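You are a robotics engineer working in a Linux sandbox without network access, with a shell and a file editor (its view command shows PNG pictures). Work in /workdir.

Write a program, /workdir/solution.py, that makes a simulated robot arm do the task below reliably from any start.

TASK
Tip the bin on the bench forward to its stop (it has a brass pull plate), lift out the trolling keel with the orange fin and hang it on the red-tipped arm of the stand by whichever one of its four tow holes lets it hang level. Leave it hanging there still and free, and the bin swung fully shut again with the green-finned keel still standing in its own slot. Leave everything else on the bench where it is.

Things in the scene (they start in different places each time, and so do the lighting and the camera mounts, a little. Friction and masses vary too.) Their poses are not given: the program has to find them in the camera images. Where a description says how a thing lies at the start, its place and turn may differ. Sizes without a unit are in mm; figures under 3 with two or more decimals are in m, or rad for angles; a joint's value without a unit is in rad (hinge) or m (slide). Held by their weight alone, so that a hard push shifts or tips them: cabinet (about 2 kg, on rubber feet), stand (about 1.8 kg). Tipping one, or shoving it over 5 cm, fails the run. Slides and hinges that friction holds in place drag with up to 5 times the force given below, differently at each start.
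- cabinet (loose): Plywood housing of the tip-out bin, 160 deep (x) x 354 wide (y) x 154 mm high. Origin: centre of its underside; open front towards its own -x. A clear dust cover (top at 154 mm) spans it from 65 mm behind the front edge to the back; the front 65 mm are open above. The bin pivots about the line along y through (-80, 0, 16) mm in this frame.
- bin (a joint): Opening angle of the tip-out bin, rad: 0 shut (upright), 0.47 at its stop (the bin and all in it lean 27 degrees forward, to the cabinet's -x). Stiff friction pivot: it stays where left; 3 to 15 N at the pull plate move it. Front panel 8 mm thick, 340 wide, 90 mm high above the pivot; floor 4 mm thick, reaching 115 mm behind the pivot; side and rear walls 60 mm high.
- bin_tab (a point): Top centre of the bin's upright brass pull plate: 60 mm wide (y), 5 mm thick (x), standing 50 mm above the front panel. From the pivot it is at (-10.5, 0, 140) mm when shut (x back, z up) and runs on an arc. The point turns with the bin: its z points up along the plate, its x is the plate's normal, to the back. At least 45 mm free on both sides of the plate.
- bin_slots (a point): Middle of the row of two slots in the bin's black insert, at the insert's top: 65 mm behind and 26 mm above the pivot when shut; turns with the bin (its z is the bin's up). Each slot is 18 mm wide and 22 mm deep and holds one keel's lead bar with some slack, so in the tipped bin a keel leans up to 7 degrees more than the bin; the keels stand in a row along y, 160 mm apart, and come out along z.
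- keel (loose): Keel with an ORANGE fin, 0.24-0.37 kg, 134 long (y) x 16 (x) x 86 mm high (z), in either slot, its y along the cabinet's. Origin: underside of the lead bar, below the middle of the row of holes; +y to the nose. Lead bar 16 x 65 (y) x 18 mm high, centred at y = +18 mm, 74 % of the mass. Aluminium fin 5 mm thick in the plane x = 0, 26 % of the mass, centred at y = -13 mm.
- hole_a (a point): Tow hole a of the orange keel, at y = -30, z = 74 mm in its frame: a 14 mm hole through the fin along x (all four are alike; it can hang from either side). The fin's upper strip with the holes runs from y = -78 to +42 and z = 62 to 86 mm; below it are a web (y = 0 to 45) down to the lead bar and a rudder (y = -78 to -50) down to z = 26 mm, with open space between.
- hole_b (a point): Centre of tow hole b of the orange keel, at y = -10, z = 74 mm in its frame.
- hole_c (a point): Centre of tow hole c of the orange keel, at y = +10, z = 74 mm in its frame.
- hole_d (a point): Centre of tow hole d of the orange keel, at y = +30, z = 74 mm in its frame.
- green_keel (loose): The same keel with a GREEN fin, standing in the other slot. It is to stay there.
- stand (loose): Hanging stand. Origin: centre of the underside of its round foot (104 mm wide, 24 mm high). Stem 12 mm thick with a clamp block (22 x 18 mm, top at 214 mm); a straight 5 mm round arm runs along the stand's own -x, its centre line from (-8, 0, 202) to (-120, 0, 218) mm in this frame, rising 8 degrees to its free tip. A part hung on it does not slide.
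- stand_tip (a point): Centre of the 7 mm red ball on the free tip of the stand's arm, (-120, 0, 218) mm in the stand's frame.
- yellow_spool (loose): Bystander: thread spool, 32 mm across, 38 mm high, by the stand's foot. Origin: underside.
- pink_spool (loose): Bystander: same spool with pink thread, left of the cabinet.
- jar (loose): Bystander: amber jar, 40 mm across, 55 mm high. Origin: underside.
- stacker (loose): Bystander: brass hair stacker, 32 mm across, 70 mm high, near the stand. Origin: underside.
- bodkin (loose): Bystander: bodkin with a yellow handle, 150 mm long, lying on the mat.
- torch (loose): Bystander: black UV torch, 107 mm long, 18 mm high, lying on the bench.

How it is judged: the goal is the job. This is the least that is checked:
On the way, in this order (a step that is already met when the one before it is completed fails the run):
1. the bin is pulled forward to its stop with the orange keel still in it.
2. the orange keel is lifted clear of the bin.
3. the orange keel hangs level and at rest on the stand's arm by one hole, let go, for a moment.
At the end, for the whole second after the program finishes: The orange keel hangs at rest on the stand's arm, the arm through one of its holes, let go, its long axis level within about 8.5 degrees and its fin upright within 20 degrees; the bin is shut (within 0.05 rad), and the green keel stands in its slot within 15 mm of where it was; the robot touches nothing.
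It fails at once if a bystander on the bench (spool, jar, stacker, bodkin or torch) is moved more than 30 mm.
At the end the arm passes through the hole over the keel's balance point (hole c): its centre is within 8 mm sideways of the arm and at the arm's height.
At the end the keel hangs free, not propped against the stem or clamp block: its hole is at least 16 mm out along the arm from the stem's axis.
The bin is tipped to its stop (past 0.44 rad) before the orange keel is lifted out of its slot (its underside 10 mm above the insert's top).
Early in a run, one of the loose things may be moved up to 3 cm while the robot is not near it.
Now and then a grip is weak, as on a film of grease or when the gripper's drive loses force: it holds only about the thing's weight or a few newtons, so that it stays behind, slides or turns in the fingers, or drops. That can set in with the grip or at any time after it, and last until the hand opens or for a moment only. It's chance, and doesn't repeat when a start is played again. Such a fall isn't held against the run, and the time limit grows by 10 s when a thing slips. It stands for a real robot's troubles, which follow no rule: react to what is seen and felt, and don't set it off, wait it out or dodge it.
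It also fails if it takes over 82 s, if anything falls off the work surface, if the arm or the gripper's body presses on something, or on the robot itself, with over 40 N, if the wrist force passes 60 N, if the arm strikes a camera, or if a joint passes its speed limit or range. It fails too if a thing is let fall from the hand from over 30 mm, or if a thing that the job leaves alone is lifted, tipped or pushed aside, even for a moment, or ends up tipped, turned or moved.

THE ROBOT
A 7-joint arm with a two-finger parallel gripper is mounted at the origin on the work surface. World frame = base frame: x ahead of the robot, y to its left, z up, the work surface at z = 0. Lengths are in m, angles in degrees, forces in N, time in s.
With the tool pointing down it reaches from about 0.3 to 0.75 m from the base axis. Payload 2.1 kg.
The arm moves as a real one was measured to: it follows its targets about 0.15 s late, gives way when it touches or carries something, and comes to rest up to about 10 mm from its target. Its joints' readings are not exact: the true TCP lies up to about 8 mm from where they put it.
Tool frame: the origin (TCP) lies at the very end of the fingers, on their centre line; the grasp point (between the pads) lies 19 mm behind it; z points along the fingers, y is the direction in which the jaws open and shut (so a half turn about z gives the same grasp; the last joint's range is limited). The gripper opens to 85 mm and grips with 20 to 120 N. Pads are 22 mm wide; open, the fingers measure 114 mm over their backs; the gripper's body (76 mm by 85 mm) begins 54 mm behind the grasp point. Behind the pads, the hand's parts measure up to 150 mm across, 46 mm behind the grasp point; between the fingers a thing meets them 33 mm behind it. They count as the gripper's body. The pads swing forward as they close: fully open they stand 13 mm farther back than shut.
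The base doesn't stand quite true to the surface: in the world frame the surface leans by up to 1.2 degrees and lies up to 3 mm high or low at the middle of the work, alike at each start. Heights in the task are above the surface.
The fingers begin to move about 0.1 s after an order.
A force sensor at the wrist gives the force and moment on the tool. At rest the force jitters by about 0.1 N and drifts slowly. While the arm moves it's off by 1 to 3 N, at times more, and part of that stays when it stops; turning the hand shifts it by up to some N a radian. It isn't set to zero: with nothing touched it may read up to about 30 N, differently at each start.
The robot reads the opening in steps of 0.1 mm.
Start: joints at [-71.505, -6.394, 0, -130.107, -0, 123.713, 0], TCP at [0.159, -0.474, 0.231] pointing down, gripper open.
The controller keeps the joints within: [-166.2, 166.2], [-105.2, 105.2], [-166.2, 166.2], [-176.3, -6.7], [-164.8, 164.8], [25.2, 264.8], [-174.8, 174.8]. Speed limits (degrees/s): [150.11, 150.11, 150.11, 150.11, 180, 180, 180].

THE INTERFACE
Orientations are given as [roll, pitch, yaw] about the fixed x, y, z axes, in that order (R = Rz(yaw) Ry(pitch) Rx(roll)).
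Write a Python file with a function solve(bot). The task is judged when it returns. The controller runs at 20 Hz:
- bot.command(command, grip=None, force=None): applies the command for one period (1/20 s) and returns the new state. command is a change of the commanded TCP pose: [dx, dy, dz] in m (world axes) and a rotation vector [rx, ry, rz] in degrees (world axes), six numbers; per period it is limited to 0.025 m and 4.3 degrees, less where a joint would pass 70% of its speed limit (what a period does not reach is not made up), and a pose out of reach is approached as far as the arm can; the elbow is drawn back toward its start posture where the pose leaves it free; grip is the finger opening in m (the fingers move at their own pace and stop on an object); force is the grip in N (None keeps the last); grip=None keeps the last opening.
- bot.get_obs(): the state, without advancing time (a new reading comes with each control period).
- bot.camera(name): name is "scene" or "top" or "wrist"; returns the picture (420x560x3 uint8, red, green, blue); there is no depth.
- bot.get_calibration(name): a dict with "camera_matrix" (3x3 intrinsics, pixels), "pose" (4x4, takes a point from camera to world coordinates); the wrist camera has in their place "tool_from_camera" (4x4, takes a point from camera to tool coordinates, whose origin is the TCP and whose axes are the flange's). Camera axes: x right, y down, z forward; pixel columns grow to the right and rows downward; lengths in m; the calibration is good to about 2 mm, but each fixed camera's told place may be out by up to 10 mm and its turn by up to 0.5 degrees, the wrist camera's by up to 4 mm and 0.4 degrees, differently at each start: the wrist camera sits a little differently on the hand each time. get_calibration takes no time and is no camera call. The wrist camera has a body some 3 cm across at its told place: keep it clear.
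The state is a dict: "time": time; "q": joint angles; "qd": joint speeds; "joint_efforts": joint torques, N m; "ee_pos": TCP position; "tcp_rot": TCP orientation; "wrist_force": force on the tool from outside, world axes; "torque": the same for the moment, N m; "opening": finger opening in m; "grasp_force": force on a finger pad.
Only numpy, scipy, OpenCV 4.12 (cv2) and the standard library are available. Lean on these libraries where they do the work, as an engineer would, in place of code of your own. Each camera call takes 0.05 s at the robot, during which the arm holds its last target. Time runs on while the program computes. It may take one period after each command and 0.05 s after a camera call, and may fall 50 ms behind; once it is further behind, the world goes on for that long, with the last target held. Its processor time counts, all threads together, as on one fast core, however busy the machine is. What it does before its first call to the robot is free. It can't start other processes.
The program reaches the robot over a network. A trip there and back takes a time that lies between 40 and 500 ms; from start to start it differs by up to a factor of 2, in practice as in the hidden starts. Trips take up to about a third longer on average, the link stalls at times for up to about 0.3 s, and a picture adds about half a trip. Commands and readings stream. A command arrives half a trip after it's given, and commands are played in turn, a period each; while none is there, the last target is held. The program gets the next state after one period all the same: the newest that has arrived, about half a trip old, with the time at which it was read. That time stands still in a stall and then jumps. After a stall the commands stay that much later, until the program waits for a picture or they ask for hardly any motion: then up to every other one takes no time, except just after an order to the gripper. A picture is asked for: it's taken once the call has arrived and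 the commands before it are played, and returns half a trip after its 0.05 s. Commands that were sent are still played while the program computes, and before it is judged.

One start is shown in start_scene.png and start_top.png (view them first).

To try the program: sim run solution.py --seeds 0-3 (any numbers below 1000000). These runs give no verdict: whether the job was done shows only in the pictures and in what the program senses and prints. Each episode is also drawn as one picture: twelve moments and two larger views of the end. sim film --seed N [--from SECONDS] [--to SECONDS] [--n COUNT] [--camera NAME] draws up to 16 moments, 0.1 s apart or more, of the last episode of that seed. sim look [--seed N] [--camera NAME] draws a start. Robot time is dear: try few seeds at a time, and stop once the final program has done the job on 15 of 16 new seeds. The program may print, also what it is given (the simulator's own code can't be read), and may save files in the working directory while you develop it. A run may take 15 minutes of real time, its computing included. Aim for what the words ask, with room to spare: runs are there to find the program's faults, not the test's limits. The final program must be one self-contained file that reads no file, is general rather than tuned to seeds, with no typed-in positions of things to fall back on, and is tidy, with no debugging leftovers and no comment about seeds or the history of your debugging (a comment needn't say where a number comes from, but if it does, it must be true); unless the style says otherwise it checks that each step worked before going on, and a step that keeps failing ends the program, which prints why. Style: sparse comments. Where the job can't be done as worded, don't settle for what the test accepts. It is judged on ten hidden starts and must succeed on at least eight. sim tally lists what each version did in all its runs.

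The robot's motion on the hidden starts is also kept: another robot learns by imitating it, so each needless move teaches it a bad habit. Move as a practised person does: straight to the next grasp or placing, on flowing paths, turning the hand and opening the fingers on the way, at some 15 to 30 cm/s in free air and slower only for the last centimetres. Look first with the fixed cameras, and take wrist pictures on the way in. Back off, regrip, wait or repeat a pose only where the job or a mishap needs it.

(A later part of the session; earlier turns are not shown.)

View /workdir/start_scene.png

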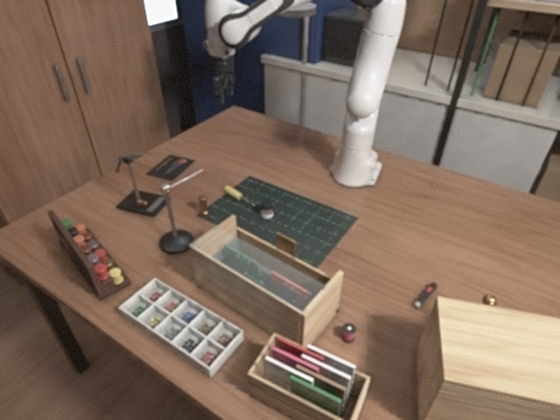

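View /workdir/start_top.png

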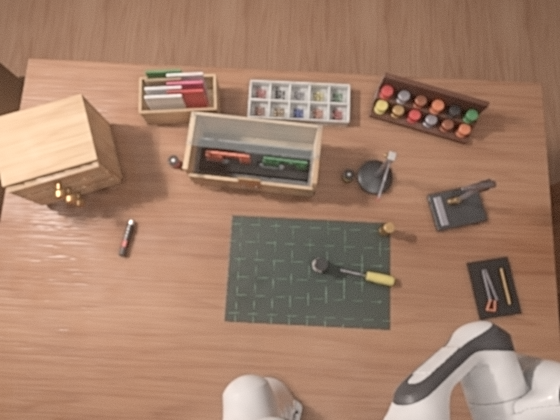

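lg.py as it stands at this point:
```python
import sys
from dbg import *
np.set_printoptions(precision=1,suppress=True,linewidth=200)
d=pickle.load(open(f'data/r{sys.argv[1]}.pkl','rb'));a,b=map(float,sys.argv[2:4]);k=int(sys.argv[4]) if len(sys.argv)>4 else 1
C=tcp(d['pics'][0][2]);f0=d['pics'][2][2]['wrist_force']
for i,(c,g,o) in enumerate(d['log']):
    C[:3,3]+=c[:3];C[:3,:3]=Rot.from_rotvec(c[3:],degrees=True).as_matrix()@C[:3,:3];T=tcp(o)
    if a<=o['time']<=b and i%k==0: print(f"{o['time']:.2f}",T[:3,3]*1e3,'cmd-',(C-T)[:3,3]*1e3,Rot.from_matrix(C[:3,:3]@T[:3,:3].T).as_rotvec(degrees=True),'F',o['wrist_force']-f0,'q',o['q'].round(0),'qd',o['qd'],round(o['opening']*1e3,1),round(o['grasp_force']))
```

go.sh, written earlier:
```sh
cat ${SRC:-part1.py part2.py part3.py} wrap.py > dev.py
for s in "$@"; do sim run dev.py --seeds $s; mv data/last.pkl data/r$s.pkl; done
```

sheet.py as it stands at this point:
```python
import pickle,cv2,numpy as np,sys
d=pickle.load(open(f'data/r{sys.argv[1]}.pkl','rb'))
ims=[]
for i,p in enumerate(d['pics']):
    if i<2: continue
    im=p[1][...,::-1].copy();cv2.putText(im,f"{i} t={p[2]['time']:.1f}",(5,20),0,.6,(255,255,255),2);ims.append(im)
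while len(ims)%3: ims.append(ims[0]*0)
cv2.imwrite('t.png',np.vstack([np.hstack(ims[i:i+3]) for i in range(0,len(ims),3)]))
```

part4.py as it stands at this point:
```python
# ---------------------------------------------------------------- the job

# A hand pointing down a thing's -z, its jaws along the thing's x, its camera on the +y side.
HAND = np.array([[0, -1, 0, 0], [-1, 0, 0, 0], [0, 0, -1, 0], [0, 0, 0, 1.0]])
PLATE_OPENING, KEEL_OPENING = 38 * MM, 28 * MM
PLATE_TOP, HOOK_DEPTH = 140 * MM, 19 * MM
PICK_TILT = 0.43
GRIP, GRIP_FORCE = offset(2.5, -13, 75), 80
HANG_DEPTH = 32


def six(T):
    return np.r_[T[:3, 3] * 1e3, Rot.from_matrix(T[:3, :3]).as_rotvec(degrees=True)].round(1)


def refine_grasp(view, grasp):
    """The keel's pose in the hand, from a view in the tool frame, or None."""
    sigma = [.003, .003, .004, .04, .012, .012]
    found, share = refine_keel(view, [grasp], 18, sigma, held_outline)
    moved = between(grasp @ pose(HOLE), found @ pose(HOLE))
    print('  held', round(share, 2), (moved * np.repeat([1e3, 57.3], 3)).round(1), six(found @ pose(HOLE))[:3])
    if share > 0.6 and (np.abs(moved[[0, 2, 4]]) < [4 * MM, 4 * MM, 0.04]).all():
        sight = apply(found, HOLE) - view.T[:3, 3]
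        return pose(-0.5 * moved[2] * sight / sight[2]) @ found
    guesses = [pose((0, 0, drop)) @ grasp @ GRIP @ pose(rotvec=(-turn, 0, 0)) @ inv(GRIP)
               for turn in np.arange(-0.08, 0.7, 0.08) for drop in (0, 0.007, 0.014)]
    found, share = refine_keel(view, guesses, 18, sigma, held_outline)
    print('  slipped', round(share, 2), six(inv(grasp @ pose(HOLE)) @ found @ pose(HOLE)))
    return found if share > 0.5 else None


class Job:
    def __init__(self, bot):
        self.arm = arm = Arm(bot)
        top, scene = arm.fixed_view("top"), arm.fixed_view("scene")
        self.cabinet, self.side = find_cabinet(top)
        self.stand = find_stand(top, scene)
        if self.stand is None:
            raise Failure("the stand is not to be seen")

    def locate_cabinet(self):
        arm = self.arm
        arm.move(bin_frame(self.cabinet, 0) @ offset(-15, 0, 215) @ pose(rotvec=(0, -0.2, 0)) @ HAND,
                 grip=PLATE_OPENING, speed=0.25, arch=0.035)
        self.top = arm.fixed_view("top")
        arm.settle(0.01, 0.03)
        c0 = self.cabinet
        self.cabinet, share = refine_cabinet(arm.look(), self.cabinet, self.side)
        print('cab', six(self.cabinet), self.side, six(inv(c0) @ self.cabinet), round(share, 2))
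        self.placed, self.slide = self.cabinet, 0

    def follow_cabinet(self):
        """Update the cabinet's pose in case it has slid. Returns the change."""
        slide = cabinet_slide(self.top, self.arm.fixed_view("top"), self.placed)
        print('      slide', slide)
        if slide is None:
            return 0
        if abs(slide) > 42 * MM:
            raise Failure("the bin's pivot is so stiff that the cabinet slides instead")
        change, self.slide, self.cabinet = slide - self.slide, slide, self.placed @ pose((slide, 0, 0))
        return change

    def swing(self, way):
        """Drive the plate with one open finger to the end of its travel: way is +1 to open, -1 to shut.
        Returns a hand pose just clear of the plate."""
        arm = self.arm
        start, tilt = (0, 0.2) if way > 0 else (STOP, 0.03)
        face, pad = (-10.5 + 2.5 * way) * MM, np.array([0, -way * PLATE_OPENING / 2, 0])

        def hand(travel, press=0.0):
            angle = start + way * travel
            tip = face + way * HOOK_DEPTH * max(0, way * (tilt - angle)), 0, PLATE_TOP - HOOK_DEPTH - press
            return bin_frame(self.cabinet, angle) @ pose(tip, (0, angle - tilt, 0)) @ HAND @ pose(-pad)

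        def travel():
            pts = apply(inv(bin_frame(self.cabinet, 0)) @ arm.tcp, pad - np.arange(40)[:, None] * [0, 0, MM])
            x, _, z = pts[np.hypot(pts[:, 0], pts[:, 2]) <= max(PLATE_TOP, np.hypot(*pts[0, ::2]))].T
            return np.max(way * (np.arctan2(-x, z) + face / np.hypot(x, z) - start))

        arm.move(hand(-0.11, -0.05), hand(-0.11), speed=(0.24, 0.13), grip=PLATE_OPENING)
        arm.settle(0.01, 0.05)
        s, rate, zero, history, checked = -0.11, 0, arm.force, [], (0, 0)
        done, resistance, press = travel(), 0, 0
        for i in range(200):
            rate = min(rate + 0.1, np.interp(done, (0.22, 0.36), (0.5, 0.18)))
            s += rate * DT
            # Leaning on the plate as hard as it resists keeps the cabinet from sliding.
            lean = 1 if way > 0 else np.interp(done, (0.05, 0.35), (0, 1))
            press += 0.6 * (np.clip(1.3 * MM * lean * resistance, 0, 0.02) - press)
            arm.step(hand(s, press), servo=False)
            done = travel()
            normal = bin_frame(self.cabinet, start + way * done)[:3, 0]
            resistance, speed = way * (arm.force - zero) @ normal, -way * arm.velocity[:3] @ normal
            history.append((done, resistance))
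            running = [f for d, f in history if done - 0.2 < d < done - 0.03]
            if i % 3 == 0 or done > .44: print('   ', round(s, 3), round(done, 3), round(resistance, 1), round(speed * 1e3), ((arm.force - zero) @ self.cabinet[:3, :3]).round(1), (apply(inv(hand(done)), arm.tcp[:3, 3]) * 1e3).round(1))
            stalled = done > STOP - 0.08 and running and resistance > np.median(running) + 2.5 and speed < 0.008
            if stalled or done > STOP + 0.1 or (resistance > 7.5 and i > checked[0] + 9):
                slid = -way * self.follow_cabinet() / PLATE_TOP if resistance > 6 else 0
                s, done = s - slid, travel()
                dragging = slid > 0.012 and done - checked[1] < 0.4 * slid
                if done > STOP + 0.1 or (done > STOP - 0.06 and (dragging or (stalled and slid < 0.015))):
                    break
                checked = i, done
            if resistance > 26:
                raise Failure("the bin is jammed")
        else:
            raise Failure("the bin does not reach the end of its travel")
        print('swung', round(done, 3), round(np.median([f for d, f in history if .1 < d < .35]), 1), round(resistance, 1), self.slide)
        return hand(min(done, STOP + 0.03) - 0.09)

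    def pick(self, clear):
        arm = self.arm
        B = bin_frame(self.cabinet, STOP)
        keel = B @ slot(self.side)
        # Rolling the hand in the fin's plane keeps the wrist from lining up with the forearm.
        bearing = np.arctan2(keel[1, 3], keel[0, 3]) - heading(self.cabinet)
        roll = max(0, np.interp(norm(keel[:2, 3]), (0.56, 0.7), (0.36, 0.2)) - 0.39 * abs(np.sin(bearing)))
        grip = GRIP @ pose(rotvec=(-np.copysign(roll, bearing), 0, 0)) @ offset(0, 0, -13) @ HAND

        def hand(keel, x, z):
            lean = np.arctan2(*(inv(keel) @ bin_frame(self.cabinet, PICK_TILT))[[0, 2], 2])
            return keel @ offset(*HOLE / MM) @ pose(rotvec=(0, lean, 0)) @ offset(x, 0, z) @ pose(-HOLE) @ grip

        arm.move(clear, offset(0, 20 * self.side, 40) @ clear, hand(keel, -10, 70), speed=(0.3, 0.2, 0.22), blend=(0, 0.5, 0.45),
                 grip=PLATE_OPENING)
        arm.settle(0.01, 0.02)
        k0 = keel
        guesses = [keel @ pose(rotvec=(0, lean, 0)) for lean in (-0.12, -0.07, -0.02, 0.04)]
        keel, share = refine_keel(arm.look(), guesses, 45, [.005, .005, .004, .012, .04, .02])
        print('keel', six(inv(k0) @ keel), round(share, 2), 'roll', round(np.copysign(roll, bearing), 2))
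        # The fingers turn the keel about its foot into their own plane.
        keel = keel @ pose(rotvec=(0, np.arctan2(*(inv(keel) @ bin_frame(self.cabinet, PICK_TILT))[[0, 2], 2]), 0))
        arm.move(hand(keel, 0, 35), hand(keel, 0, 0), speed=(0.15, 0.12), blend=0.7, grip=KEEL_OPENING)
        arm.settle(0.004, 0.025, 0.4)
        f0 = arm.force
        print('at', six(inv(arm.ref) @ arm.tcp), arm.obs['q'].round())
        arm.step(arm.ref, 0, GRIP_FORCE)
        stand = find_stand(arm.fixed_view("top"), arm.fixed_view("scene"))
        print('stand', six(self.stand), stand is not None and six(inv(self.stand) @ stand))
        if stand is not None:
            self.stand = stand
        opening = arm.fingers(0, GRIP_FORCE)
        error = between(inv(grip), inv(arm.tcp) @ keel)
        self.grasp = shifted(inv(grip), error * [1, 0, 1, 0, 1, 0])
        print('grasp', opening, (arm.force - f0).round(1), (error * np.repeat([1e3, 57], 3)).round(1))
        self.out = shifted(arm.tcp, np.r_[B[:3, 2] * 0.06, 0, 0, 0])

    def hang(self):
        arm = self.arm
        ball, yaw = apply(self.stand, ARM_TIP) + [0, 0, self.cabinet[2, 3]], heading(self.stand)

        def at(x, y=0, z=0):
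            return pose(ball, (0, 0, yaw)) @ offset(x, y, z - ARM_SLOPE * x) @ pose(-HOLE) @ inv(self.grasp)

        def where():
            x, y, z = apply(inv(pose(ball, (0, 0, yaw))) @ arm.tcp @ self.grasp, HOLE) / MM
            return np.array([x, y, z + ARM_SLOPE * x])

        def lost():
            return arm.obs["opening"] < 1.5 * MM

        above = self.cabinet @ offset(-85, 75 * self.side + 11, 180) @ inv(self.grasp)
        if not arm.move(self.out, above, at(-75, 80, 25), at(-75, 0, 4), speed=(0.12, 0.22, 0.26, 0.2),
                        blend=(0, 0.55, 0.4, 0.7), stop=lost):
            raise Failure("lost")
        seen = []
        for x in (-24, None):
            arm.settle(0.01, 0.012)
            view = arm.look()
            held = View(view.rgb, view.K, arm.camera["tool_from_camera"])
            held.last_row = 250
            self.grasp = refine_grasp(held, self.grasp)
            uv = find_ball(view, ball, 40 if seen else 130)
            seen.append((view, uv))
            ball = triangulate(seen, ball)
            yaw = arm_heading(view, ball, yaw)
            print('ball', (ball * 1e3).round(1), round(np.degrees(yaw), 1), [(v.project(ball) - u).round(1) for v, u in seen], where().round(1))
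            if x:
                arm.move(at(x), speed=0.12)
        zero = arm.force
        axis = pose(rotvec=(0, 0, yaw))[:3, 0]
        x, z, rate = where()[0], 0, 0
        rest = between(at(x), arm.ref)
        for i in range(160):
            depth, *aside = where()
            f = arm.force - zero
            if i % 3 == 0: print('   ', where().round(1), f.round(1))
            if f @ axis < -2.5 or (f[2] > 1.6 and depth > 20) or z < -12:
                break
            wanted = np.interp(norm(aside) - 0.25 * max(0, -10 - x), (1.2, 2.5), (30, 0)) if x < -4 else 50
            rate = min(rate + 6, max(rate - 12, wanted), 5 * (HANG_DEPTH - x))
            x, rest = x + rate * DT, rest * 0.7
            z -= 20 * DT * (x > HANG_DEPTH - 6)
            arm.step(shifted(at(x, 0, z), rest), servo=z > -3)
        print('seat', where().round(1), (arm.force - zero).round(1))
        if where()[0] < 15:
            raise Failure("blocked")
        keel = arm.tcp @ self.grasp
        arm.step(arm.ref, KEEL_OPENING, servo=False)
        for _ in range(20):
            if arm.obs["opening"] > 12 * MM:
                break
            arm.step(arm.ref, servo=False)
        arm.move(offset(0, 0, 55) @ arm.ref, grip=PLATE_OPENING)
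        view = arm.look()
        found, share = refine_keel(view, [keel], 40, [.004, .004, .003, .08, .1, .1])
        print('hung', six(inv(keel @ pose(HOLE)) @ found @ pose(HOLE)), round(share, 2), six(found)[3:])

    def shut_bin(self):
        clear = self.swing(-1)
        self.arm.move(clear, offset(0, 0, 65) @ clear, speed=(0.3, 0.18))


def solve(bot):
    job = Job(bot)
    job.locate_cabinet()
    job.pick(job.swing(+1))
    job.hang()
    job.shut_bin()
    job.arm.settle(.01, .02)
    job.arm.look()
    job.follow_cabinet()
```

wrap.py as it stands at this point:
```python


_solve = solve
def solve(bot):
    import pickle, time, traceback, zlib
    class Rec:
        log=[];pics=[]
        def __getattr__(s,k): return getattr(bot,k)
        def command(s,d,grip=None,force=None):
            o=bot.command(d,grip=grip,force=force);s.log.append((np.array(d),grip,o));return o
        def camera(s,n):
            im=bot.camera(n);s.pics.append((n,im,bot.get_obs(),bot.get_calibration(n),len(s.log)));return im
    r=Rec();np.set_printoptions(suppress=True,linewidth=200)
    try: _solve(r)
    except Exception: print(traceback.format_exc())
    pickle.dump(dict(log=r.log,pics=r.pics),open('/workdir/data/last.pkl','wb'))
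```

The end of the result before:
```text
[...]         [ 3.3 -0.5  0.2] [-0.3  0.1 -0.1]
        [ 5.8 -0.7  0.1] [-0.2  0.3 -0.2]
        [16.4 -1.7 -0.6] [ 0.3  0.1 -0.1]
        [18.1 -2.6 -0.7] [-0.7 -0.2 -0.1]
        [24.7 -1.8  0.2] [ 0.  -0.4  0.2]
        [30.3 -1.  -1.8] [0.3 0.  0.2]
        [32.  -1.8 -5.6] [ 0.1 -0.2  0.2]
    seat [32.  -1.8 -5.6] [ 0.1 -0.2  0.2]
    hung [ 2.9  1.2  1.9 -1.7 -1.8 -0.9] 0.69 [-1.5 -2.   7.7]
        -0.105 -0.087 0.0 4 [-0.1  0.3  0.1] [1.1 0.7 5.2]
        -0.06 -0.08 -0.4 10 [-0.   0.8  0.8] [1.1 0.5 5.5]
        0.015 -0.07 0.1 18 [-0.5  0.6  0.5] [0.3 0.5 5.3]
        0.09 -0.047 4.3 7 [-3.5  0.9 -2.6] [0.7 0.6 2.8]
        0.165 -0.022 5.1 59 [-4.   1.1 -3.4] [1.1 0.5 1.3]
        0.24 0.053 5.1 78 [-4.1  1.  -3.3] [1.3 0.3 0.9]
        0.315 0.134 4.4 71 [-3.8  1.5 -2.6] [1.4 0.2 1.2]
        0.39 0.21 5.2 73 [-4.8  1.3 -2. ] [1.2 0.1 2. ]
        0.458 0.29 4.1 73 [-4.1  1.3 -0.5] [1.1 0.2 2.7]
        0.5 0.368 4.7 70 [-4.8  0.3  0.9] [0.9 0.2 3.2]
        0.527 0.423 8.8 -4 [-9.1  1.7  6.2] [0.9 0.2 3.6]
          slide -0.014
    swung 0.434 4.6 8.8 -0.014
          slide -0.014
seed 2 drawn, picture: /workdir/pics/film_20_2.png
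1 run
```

```bash
cd /workdir; sed -i "s/    if i<2: continue/    if p[0]!='wrist': continue/" sheet.py; python3 sheet.py 2; sim film --seed 2 --from 11.5 --to 15.5 --n 12 --camera wrist;  python3 lg.py 2 11 16 3 | cut -c1-200
```

View /workdir/t.png

View /workdir/pics/part_4_2.png

```text
picture: /workdir/pics/part_4_2.png
11.14 [451.1 -33.2 170.6] cmd- [11.3 -0.2 -3.8] [ 0.3 -0.7  0.1] F [-0.3 -0.4  0.1] q [ -24.  -19.   27. -159.  -38.  156.  141.] qd [ 0.5  0.1 -0.5  0.1 -0.  -0.  -0. ] 37.5 0
11.29 [452.7 -33.3 170.1] cmd- [ 25.9   0.3 -17.5] [ 0.4 -1.   0.5] F [-1.  -0.3  0.8] q [ -24.  -19.   27. -159.  -39.  156.  141.] qd [ -0.9   8.1  -0.9   5.6 -22.   -0.   15.4] 28.1 0
11.44 [461.  -35.7 164.7] cmd- [ 33.3   1.  -32.3] [ 1.4 -0.8  0.4] F [-0.5 -0.1  1.4] q [ -25.  -16.   28. -157.  -45.  156.  145.] qd [-13.2  28.5   5.5  16.3 -54.5   0.   41.2] 28.1 0
11.59 [474.6 -39.5 147.7] cmd- [ 25.3   4.4 -30.2] [ 2.4 -0.8  0.2] F [ 0.2 -0.1  0.2] q [ -28.  -11.   28. -154.  -54.  156.  153.] qd [-12.3  44.6   3.1  23.  -62.1  -0.   49.1] 28.1 0
11.74 [486.3 -39.3 124.7] cmd- [ 10.3  -0.1 -12.9] [ 0.4 -0.5 -0.8] F [0.3 0.3 0.3] q [ -29.   -4.   29. -151.  -62.  156.  159.] qd [ -5.4  36.2  -0.   17.1 -34.9   0.1  29.5] 28.1 0
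11.89 [491. -37. 109.] cmd- [ 4.  -3.3  2.4] [-0.9 -1.  -0.8] F [ 0.1 -0.7 -0.4] q [ -29.   -1.   28. -149.  -65.  156.  161.] qd [ 0.  13.1 -0.8  5.6 -7.8 -0.1  8.3] 28.1 0
12.04 [491.7 -36.3 106.2] cmd- [ 2.8 -4.9  7.1] [-1.2 -1.1 -0.7] F [-0.1 -0.2  0.1] q [ -29.    0.   28. -149.  -65.  156.  162.] qd [-0.   0.  -0.   0.5 -0.8  0.   1.4] 28.1 0
12.19 [492.4 -36.9 106.7] cmd- [ 1.7 -5.8  9.4] [-1.2 -1.1 -0.6] F [-0.1 -0.3  0.4] q [ -29.    0.   28. -149.  -65.  156.  162.] qd [-0.  -0.  -1.3  0.5 -0.  -0.   0. ] 28.1 0
12.57 [491.6 -40.2 107.7] cmd- [ 2.3 -2.9  9.1] [-1.1 -1.1 -0.2] F [-1.9  0.2 -0.4] q [ -29.   -0.   28. -149.  -65.  156.  162.] qd [ 0.5 -1.  -0.1  0.  -0.1 -0.1 -0.1] 3.5 78
12.72 [491.7 -40.4 107.9] cmd- [-6.4 -3.3 18.5] [-1.2 -0.7  0.3] F [-0.5 -0.1 -2. ] q [ -29.   -0.   28. -149.  -65.  156.  162.] qd [ 2.1  0.  -2.4 -0.  -0.   0.  -0. ] 3.5 78
12.88 [490.9 -40.8 108.9] cmd- [-12.6   2.3  26.7] [ 0.1 -0.9  0.5] F [ 0.2  0.2 -3.5] q [ -28.   -0.   27. -149.  -65.  156.  161.] qd [  5.6  -7.8  -5.5  -4.6  16.   -0.  -15.6] 3.5 78
13.03 [486.5 -40.8 117.4] cmd- [-17.9   3.8  32.6] [ 0.2 -0.8  0.4] F [ 0.9 -0.5 -3.3] q [ -27.   -3.   26. -150.  -61.  156.  158.] qd [ 12.9 -21.2  -8.8 -10.5  35.8  -0.1 -29.3] 3.5 78
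13.18 [479.2 -38.1 131.9] cmd- [-24.2  -1.4  35.5] [-0.8  2.1 -0.5] F [ 0.  -0.5 -3.6] q [ -25.   -7.   24. -152.  -54.  156.  153.] qd [ 18.8 -29.  -12.6 -15.   50.7  -0.1 -42.3] 3.5 78
13.32 [468.3 -39.  150. ] cmd- [-18.3   2.7  34. ] [ 0.4  4.3 -0.1] F [-0.2  0.4 -4. ] q [ -21.  -11.   22. -154.  -46.  154.  145.] qd [ 26.5 -29.6 -16.2  -5.3  64.3 -29.7 -56.6] 3.5 78
13.47 [458.6 -39.6 171.6] cmd- [-6.9  6.  31.3] [1.8 7.1 0.5] F [-0.4 -0.4 -3.3] q [ -17.  -15.   20. -154.  -36.  149.  137.] qd [ 26.4 -21.2 -16.9   7.4  56.2 -40.3 -54.6] 3.5 78
13.62 [454.7 -38.6 194.2] cmd- [-3.9  7.  25.6] [2.5 8.4 0.7] F [-0.8 -1.5 -2. ] q [ -14.  -17.   17. -151.  -29.  141.  129.] qd [ 19.5  -3.4 -14.4  29.   44.8 -54.4 -50.4] 3.5 78
13.78 [453.1 -37.5 215.2] cmd- [ 0.   5.9 14.8] [3.  8.6 1.2] F [ 0.2 -0.5 -2.3] q [ -11.  -17.   16. -146.  -23.  133.  122.] qd [ 11.3   2.3  -9.9  30.9  29.5 -52.8 -38.1] 3.5 78
13.93 [451.8 -36.2 229.9] cmd- [ -6.6 -11.   20.6] [2.  5.9 2.4] F [ 0.1  0.9 -2.1] q [ -10.  -16.   14. -141.  -20.  126.  117.] qd [  5.8  12.4  -9.1  29.1  16.8 -38.9 -31.7] 3.5 78
14.07 [450.7 -46.  240.4] cmd- [-14.6 -32.9  15.6] [1.  2.3 3.9] F [ 1.5  0.8 -3.1] q [ -10.  -14.   13. -138.  -18.  121.  112.] qd [ -0.   -0.7 -15.9  13.8   3.9 -23.7 -35.5] 3.5 78
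14.22 [445.5 -71.1 248.5] cmd- [-11.7 -47.6   8.2] [-0.3 -1.8  5.9] F [ 0.4  0.8 -3.1] q [ -10.  -15.    9. -137.  -18.  120.  106.] qd [ -2.1  -7.3 -26.1  -4.4  -0.4  -0.5 -41.6] 3.5 78
14.38 [ 436.6 -109.2  250.2] cmd- [-15.4 -53.7   6.4] [-0.8 -2.4  6.7] F [ 1.7 -0.3 -3.8] q [ -11.  -16.    5. -139.  -19.  121.  100.] qd [-11.5 -12.3 -26.9 -15.8  -9.8  17.3 -46.4] 3.5 78
14.53 [ 422.8 -154.2  249.4] cmd- [-14.8 -55.4   7. ] [-1.1 -2.1  6.9] F [-1.1 -0.7 -4.2] q [ -13.  -18.    1. -142.  -21.  124.   93.] qd [-16.  -11.8 -28.1 -15.4 -11.4  21.  -51.8] 3.5 78
14.68 [ 407.4 -200.9  249.6] cmd- [-12.3 -53.5   6.6] [-1.2 -1.7  6.6] F [ 0.4  0.5 -2.3] q [ -15.  -20.   -3. -143.  -22.  127.   84.] qd [-17.8  -5.8 -27.9  -8.4  -9.8  20.7 -54.4] 3.5 78
14.82 [ 392.8 -245.7  250. ] cmd- [ -1.9 -55.9   0.1] [-1.2 -0.5  5.7] F [-0.1 -0.1 -3.3] q [ -18.  -20.   -7. -144.  -23.  130.   76.] qd [-17.   -0.1 -25.2  -1.9  -5.3  18.6 -52.6] 3.5 78
14.97 [ 380.2 -285.9  250.1] cmd- [  6.9 -65.2  -4.1] [-1.2  0.3  4.4] F [-2.3 -0.1 -2.8] q [ -20.  -19.  -11. -144.  -24.  133.   69.] qd [-15.5  11.7 -22.2   6.3  -0.2  20.  -48.9] 3.2 81
15.12 [ 374.2 -330.4  247.7] cmd- [ 13.  -58.2  -9.4] [ 0.5 -0.2  2.3] F [-0.3  0.8 -1.6] q [ -23.  -16.  -14. -142.  -24.  136.   62.] qd [-14.9  29.8 -20.   21.9   0.   19.8 -43.4] 3.2 81
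15.28 [ 372.  -374.7  240.5] cmd- [ 15.  -39.1  -7.4] [ 0.5 -0.8  1.1] F [-1.5 -1.  -2.7] q [ -25.  -11.  -16. -138.  -22.  139.   56.] qd [-11.2  36.  -13.3  26.4  22.   13.3 -39.5] 3.2 81
15.43 [ 375.  -404.4  230.9] cmd- [ 11.3 -16.4   0.6] [-0.3 -1.2  0.9] F [ 0.2 -1.5 -3.2] q [ -26.   -6.  -17. -134.  -20.  140.   51.] qd [ -9.   26.5  -1.2  19.5  12.2   7.7 -17.9] 3.2 81
15.57 [ 378.6 -417.3  225.1] cmd- [ 7.1 -3.9  6.3] [-0.4 -1.5  0.8] F [ 0.2 -1.1 -3.3] q [ -27.   -4.  -18. -132.  -19.  141.   50.] qd [-2.1  9.2  0.1  6.6  2.3  2.3 -3.6] 3.2 81
```

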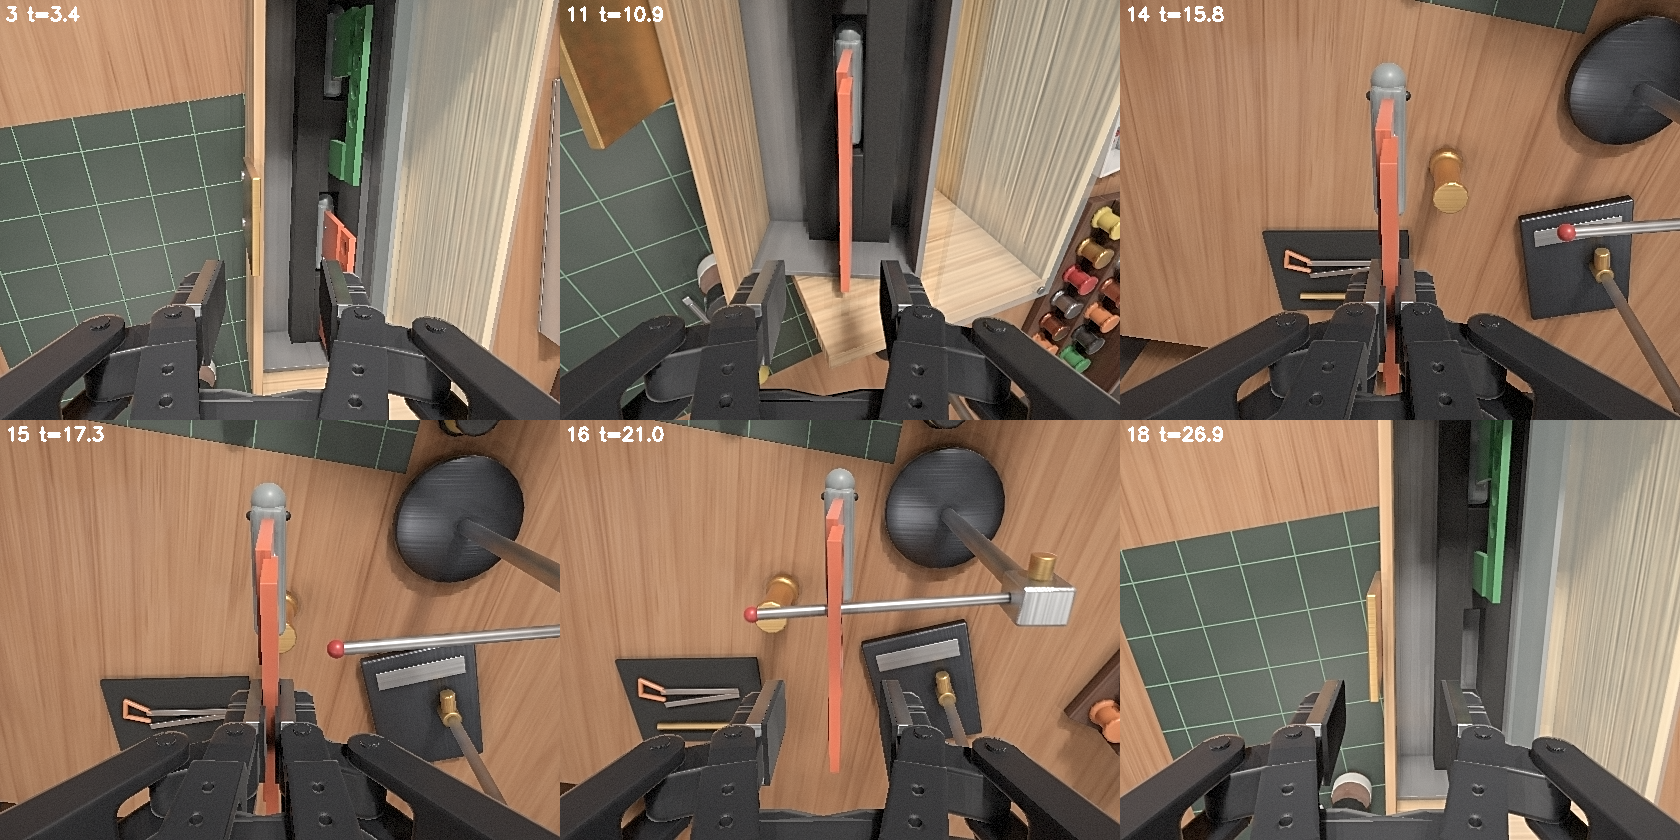

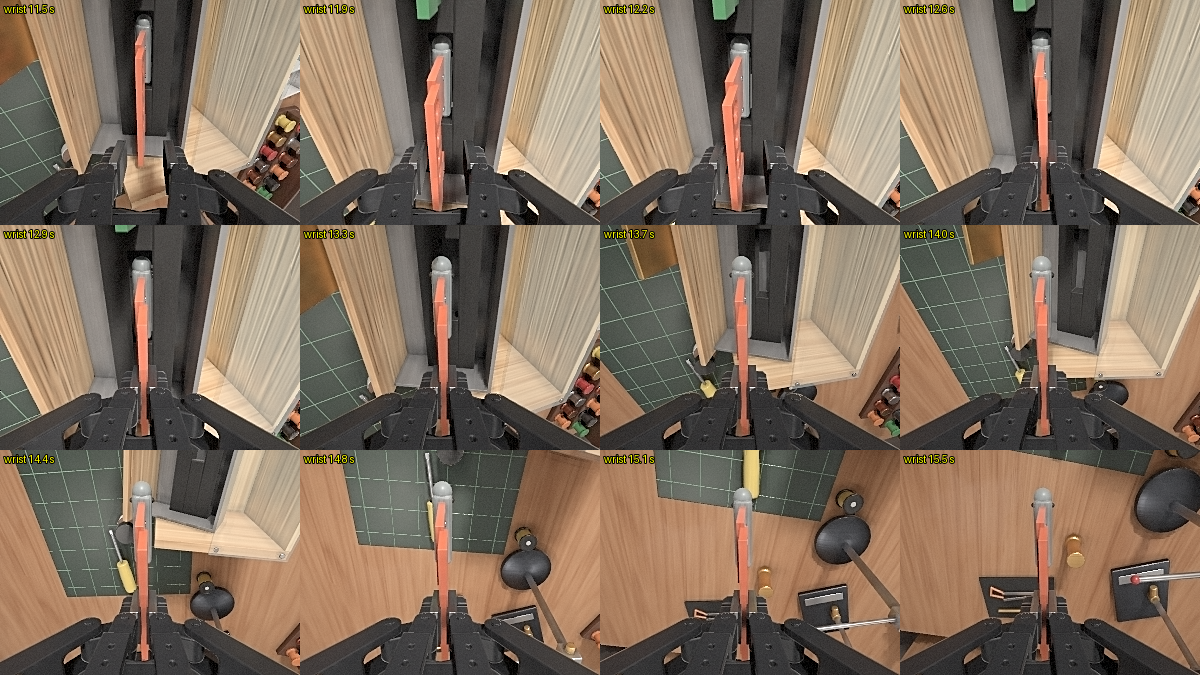

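```bash
cd /workdir; python3 - <<'E'
s=open('part4.py').read()
s=s.replace("140 * MM, 19 * MM","140 * MM, 16 * MM")
a=s.index("        s, rate, zero, history, checked");b=s.index("    def pick(")
s=s[:a]+'''        s, rate, zero, history, checked = -0.11, 0, arm.force, [], (8, 0)
        done, resistance, press, touch = travel(), 0, 0, 0
        for i in range(200):
            rate = min(rate + 0.1, np.interp(done, (0.22, 0.36), (0.5, 0.18)))
            s += rate * DT
            # Leaning on the plate keeps the cabinet from sliding while the plate is near upright.
            lean = np.interp(start + way * done, (0.1, 0.42), (1, 0))
            press += 0.6 * (lean * (np.interp(s, (-0.04, 0.12), (0, 8)) + 0.7 * np.clip(resistance, 0, 16)) * MM - press)
            arm.step(hand(s, press), servo=False)
            done = travel()
            normal = bin_frame(self.cabinet, start + way * done)[:3, 0]
            if resistance < 3:
                touch = min(done, 0.07)
            resistance, speed = way * (arm.force - zero) @ normal, -way * arm.velocity[:3] @ normal
            history.append((done, resistance))
            running = [f for d, f in history if done - 0.2 < d < done - 0.03]
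            if i % 3 == 0 or done > .44: log('   ', round(s, 3), round(done, 3), round(resistance, 1), round(speed * 1e3), ((arm.force - zero) @ self.cabinet[:3, :3]).round(1), (apply(inv(hand(done)), arm.tcp[:3, 3]) * 1e3).round(1))
            # A stiff pivot hides the stop, as the cabinet gives way first: then the travel since the touch tells.
            stalled = done > STOP - 0.08 and running and resistance > np.median(running) + 2.5 and speed < 0.008
            if stalled or done > touch + STOP + 0.025 or (resistance > 8.5 and i > checked[0] + 14):
                slid = -way * self.follow_cabinet() / PLATE_TOP if resistance > 6 else 0
                s, done = s - slid, travel()
                dragging = slid > 0.012 and done - checked[1] < 0.4 * slid
                if done > touch + STOP + 0.005 or (done > STOP - 0.06 and (dragging or (stalled and slid < 0.015))):
                    break
                checked = i, done
            if resistance > 26:
                raise Failure("the bin is jammed")
        else:
            raise Failure("the bin does not reach the end of its travel")
        print('swung', round(touch, 3), round(done, 3), 'run', round(np.median([f for d, f in history if .1 < d < .35]), 1), round(resistance, 1), 'slide', self.slide, stalled, round(arm.obs['time'], 1))
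        return hand(min(done, STOP + 0.05) - 0.09)

'''+s[b:]
s=s.replace("print('      slide'","log('      slide'").replace("print('   ', where()","log('   ', where()")
s=s.replace("def six(T):","LOG = []\ndef log(*a):\n    LOG.append(' '.join(map(str, a)))\n\n\ndef six(T):")
s=s.replace("(f[2] > 1.6 and depth > 20) or z < -12","(f[2] > 1.4 and depth > 20) or aside[1] < -9.5")
s=s.replace("z -= 20 * DT * (x > HANG_DEPTH - 6)","z = max(-11, z - 20 * DT * (x > HANG_DEPTH - 6))").replace(", servo=z > -3)",")")
s=s.replace("    job.follow_cabinet()\n","    job.follow_cabinet()\n    print('end slide', job.slide)\n")
s=s.replace("        print('seat', where()","        print('seat', round(arm.obs['time'], 1), where()")
open('part4.py','w').write(s)
E
sed -i 's/dict(log=r.log,/dict(txt=globals().get("LOG"),log=r.log,/' wrap.py; bash go.sh 0 1 3 10
```

```text
seed 0: ran (19.11 s, 0.57 s of it while the program computed)
  peaks (forces smoothed over 0.04 s; joint_speed as a share of its limit): {'wrist_N': 15.5, 'joint_speed': 0.33}
  printed:
    cab [614.5 181.2   7.8  -0.1  -0.1  -6.3] 1 [ 5.1 -4.2  7.8 -0.1 -0.2 -0.3] 0.64
    swung 0.051 0.54 run 11.7 12.5 slide -0.003 False 7.7
    keel [-2.5  0.9  1.  -0.3 -1.3  0.4] 0.85 roll 0.05
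    at [ 0.   3.3  1.8 -0.4  0.2 -0.2] [  24.   17.    3. -125.  -43.  155.  161.]
    stand [ 589. -305.    0.    0.    0.  -12.] [0. 0. 0. 0. 0. 0.]
    grasp 0.0033250000000000003 [-4.  -0.9  2.5] [ 1.2 -0.8 -0.5  0.1 -0.2  0.2]
      held 0.98 [-1.  -2.  -5.5 -0.6 -0.5 -0.1] [-22.6  -2.  -19.2]
      slipped 0.98 [2.  1.3 5.5 0.5 0.6 0.1]
    ball [ 467.4 -289.3  225.7] -12.2 [array([-0.,  0.])] [-72.   10.8  10.5]
      held 0.99 [-0.  -0.  -0.1  0.   0.  -0.1] [-22.6  -2.  -19.3]
    ball [ 468.7 -290.6  222.5] -11.8 [array([ 0.1, -1. ]), array([-0. ,  0.1])] [-24.7   1.3   2. ]
    seat 17.7 [-3.1  0.2  0.2] [-3.6  2.1  4.3]
    Traceback (most recent call last):
      File "/workdir/dev.py", line 747, in solve
        try: _solve(r)
             ~~~~~~^^^
      File "/workdir/dev.py", line 728, in solve
        job.hang()
        ~~~~~~~~^^
      File "/workdir/dev.py", line 707, in hang
        raise Failure("blocked")
    program.Failure: blocked
seed 0 drawn, picture: /workdir/pics/film_21_0.png
1 run
seed 1: ran (18.55 s, 0.49 s of it while the program computed)
  peaks (forces smoothed over 0.04 s; joint_speed as a share of its limit): {'wrist_N': 14.83, 'joint_speed': 0.45}
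  printed:
    cab [600.6 106.8   6.7  -0.6  -0.2  12.5] -1 [ 16.4 -18.3   6.7  -0.7  -0.1   0.5] 0.65
    swung 0.014 0.494 run 10.7 12.6 slide -0.003 False 7.2
    keel [-0.5  1.2 -2.7  0.1 -1.9 -0. ] 0.77 roll -0.26
    at [ 0.8  1.8  3.  -0.6  0.2 -0. ] [   7.   10.   -7. -136.   57.  155.   23.]
    stand [ 580.  -347.     0.     0.     0.   -13.5] [0. 0. 0. 0. 0. 0.]
    grasp 0.0033250000000000003 [-0.2  0.2 -0.9] [-1.1  0.8 -2.1  0.3 -0.1  0. ]
      held 0.66 [ 0.3  2.3  6.2  0.3  2.3 -0.3] [-22.6   2.3  -2. ]
      slipped 0.86 [ -2.5   2.5 -12.7  -2.4  -0.6   0.2]
    ball [ 468.2 -336.8  224.7] -16.3 [array([ 0., -0.])] [-87.6  16.6  -9.8]
      held 0.88 [ 0.3  0.3  3.3  0.1  1.4 -0. ] [-21.7   2.9   8.1]
    ball [ 469.7 -336.9  222.2] -18.1 [array([ 0.7, -1.6]), array([-0. ,  0.1])] [-24.7   0.2   0.7]
    seat 17.2 [-3.4  0.6  0.1] [-2.9  1.   0.1]
    Traceback (most recent call last):
      File "/workdir/dev.py", line 747, in solve
        try: _solve(r)
             ~~~~~~^^^
      File "/workdir/dev.py", line 728, in solve
        job.hang()
        ~~~~~~~~^^
      File "/workdir/dev.py", line 707, in hang
        raise Failure("blocked")
    program.Failure: blocked
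seed 1 drawn, picture: /workdir/pics/film_22_1.png
1 run
seed 3: ran (25.89 s, 0.11 s of it while the program computed)
  peaks (forces smoothed over 0.04 s; joint_speed as a share of its limit): {'wrist_N': 15.31, 'joint_speed': 0.4}
  printed:
    cab [628.1 166.4   6.9  -0.2  -0.2   2.9] -1 [12.2  4.8  6.9 -0.2 -0.2 -0.1] 0.56
    swung 0.044 0.547 run 12.0 12.2 slide -0.0075 False 8.0
    keel [ 1.8  3.2  0.1  0.  -1.6 -0.1] 0.87 roll 0.26
    at [-2.7  2.8  3.7 -0.6  0.1 -0.2] [   4.   11.    6. -134.  -58.  157.  153.]
    stand [ 628. -191.    0.    0.    0.  -12.] [0. 0. 0. 0. 0. 0.]
    grasp 0.0033250000000000003 [-1.1 -0.  -1.1] [ 1.6 -0.8 -2.4  0.4 -0.1 -0.2]
      held 0.89 [-0.6 -0.6 -1.  -0.4  0.3 -0. ] [-21.3  -0.6 -21.4]
    ball [ 510.1 -164.1  224.9] -13.2 [array([0., 0.])] [-79.2  -2.1   7.8]
      held 0.96 [-0.3 -0.1 -1.2 -0.1  0.2  0.1] [-21.4  -0.7 -22.1]
    ball [ 510.1 -164.   224.8] -13.4 [array([-0.1, -0.5]), array([0., 0.])] [-21.1   0.1  -0. ]
    seat 17.6 [31.2  0.2 -2.5] [-0.1  0.9  2.4]
    hung [ 3.  -1.7  1.4  0.9 -2.4  3.1] 0.61 [  0.5  -2.4 -10.2]
    swung -0.009 0.437 run 4.9 9.2 slide -0.005 True 23.0
    end slide -0.005
seed 3 drawn, picture: /workdir/pics/film_23_3.png
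1 run
seed 10: ran (26.83 s, 0.16 s of it while the program computed)
  peaks (forces smoothed over 0.04 s; joint_speed as a share of its limit): {'wrist_N': 16.55, 'joint_speed': 0.42}
  printed:
    cab [548.5  63.5   2.6  -0.2  -0.1  -5.8] 1 [ 8.7 -5.1  2.6 -0.2 -0.2  0.2] 0.71
    swung 0.02 0.498 run 11.9 12.4 slide -0.0205 False 7.7
    keel [-3.5  4.9  1.1  0.1 -1.8 -0.4] 0.88 roll 0.21
    at [-4.1  1.4  3.4 -1.1 -0.7 -0.2] [ -18.    4.   39. -144.  -57.  152.  170.]
    stand [ 508.  -302.     0.     0.     0.     4.5] [-0.2 -3.   0.   0.   0.  -0. ]
    grasp 0.0031920000000000004 [ 0.8  0.6 -2.3] [1.1 2.2 4.1 0.1 0.2 0.2]
      held 0.87 [ 0.6  2.  -0.  -0.5  0.1 -0.4] [-21.3   2.  -12.7]
    ball [ 388.7 -330.1  220.5] 3.9 [array([-0.,  0.])] [-74.   14.4   4.7]
      held 0.85 [ 0.1  0.   0.1 -0.2 -0.1  0.1] [-21.2   2.  -12.6]
    ball [ 389.8 -330.5  218.3] 4.5 [array([ 0.3, -2.1]), array([-0. ,  0.1])] [-25.6   2.9   1.8]
    seat 18.9 [30.5  0.1 -3.2] [-0.3  1.4  3.4]
    hung [ 4.3  0.1  3.3 -0.5 -1.8  4.9] 0.7 [-0.4 -1.9  9.5]
    swung -0.032 0.464 run 5.0 11.3 slide -0.0235 True 24.1
    end slide -0.0235
seed 10 drawn, picture: /workdir/pics/film_24_10.png
1 run
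```

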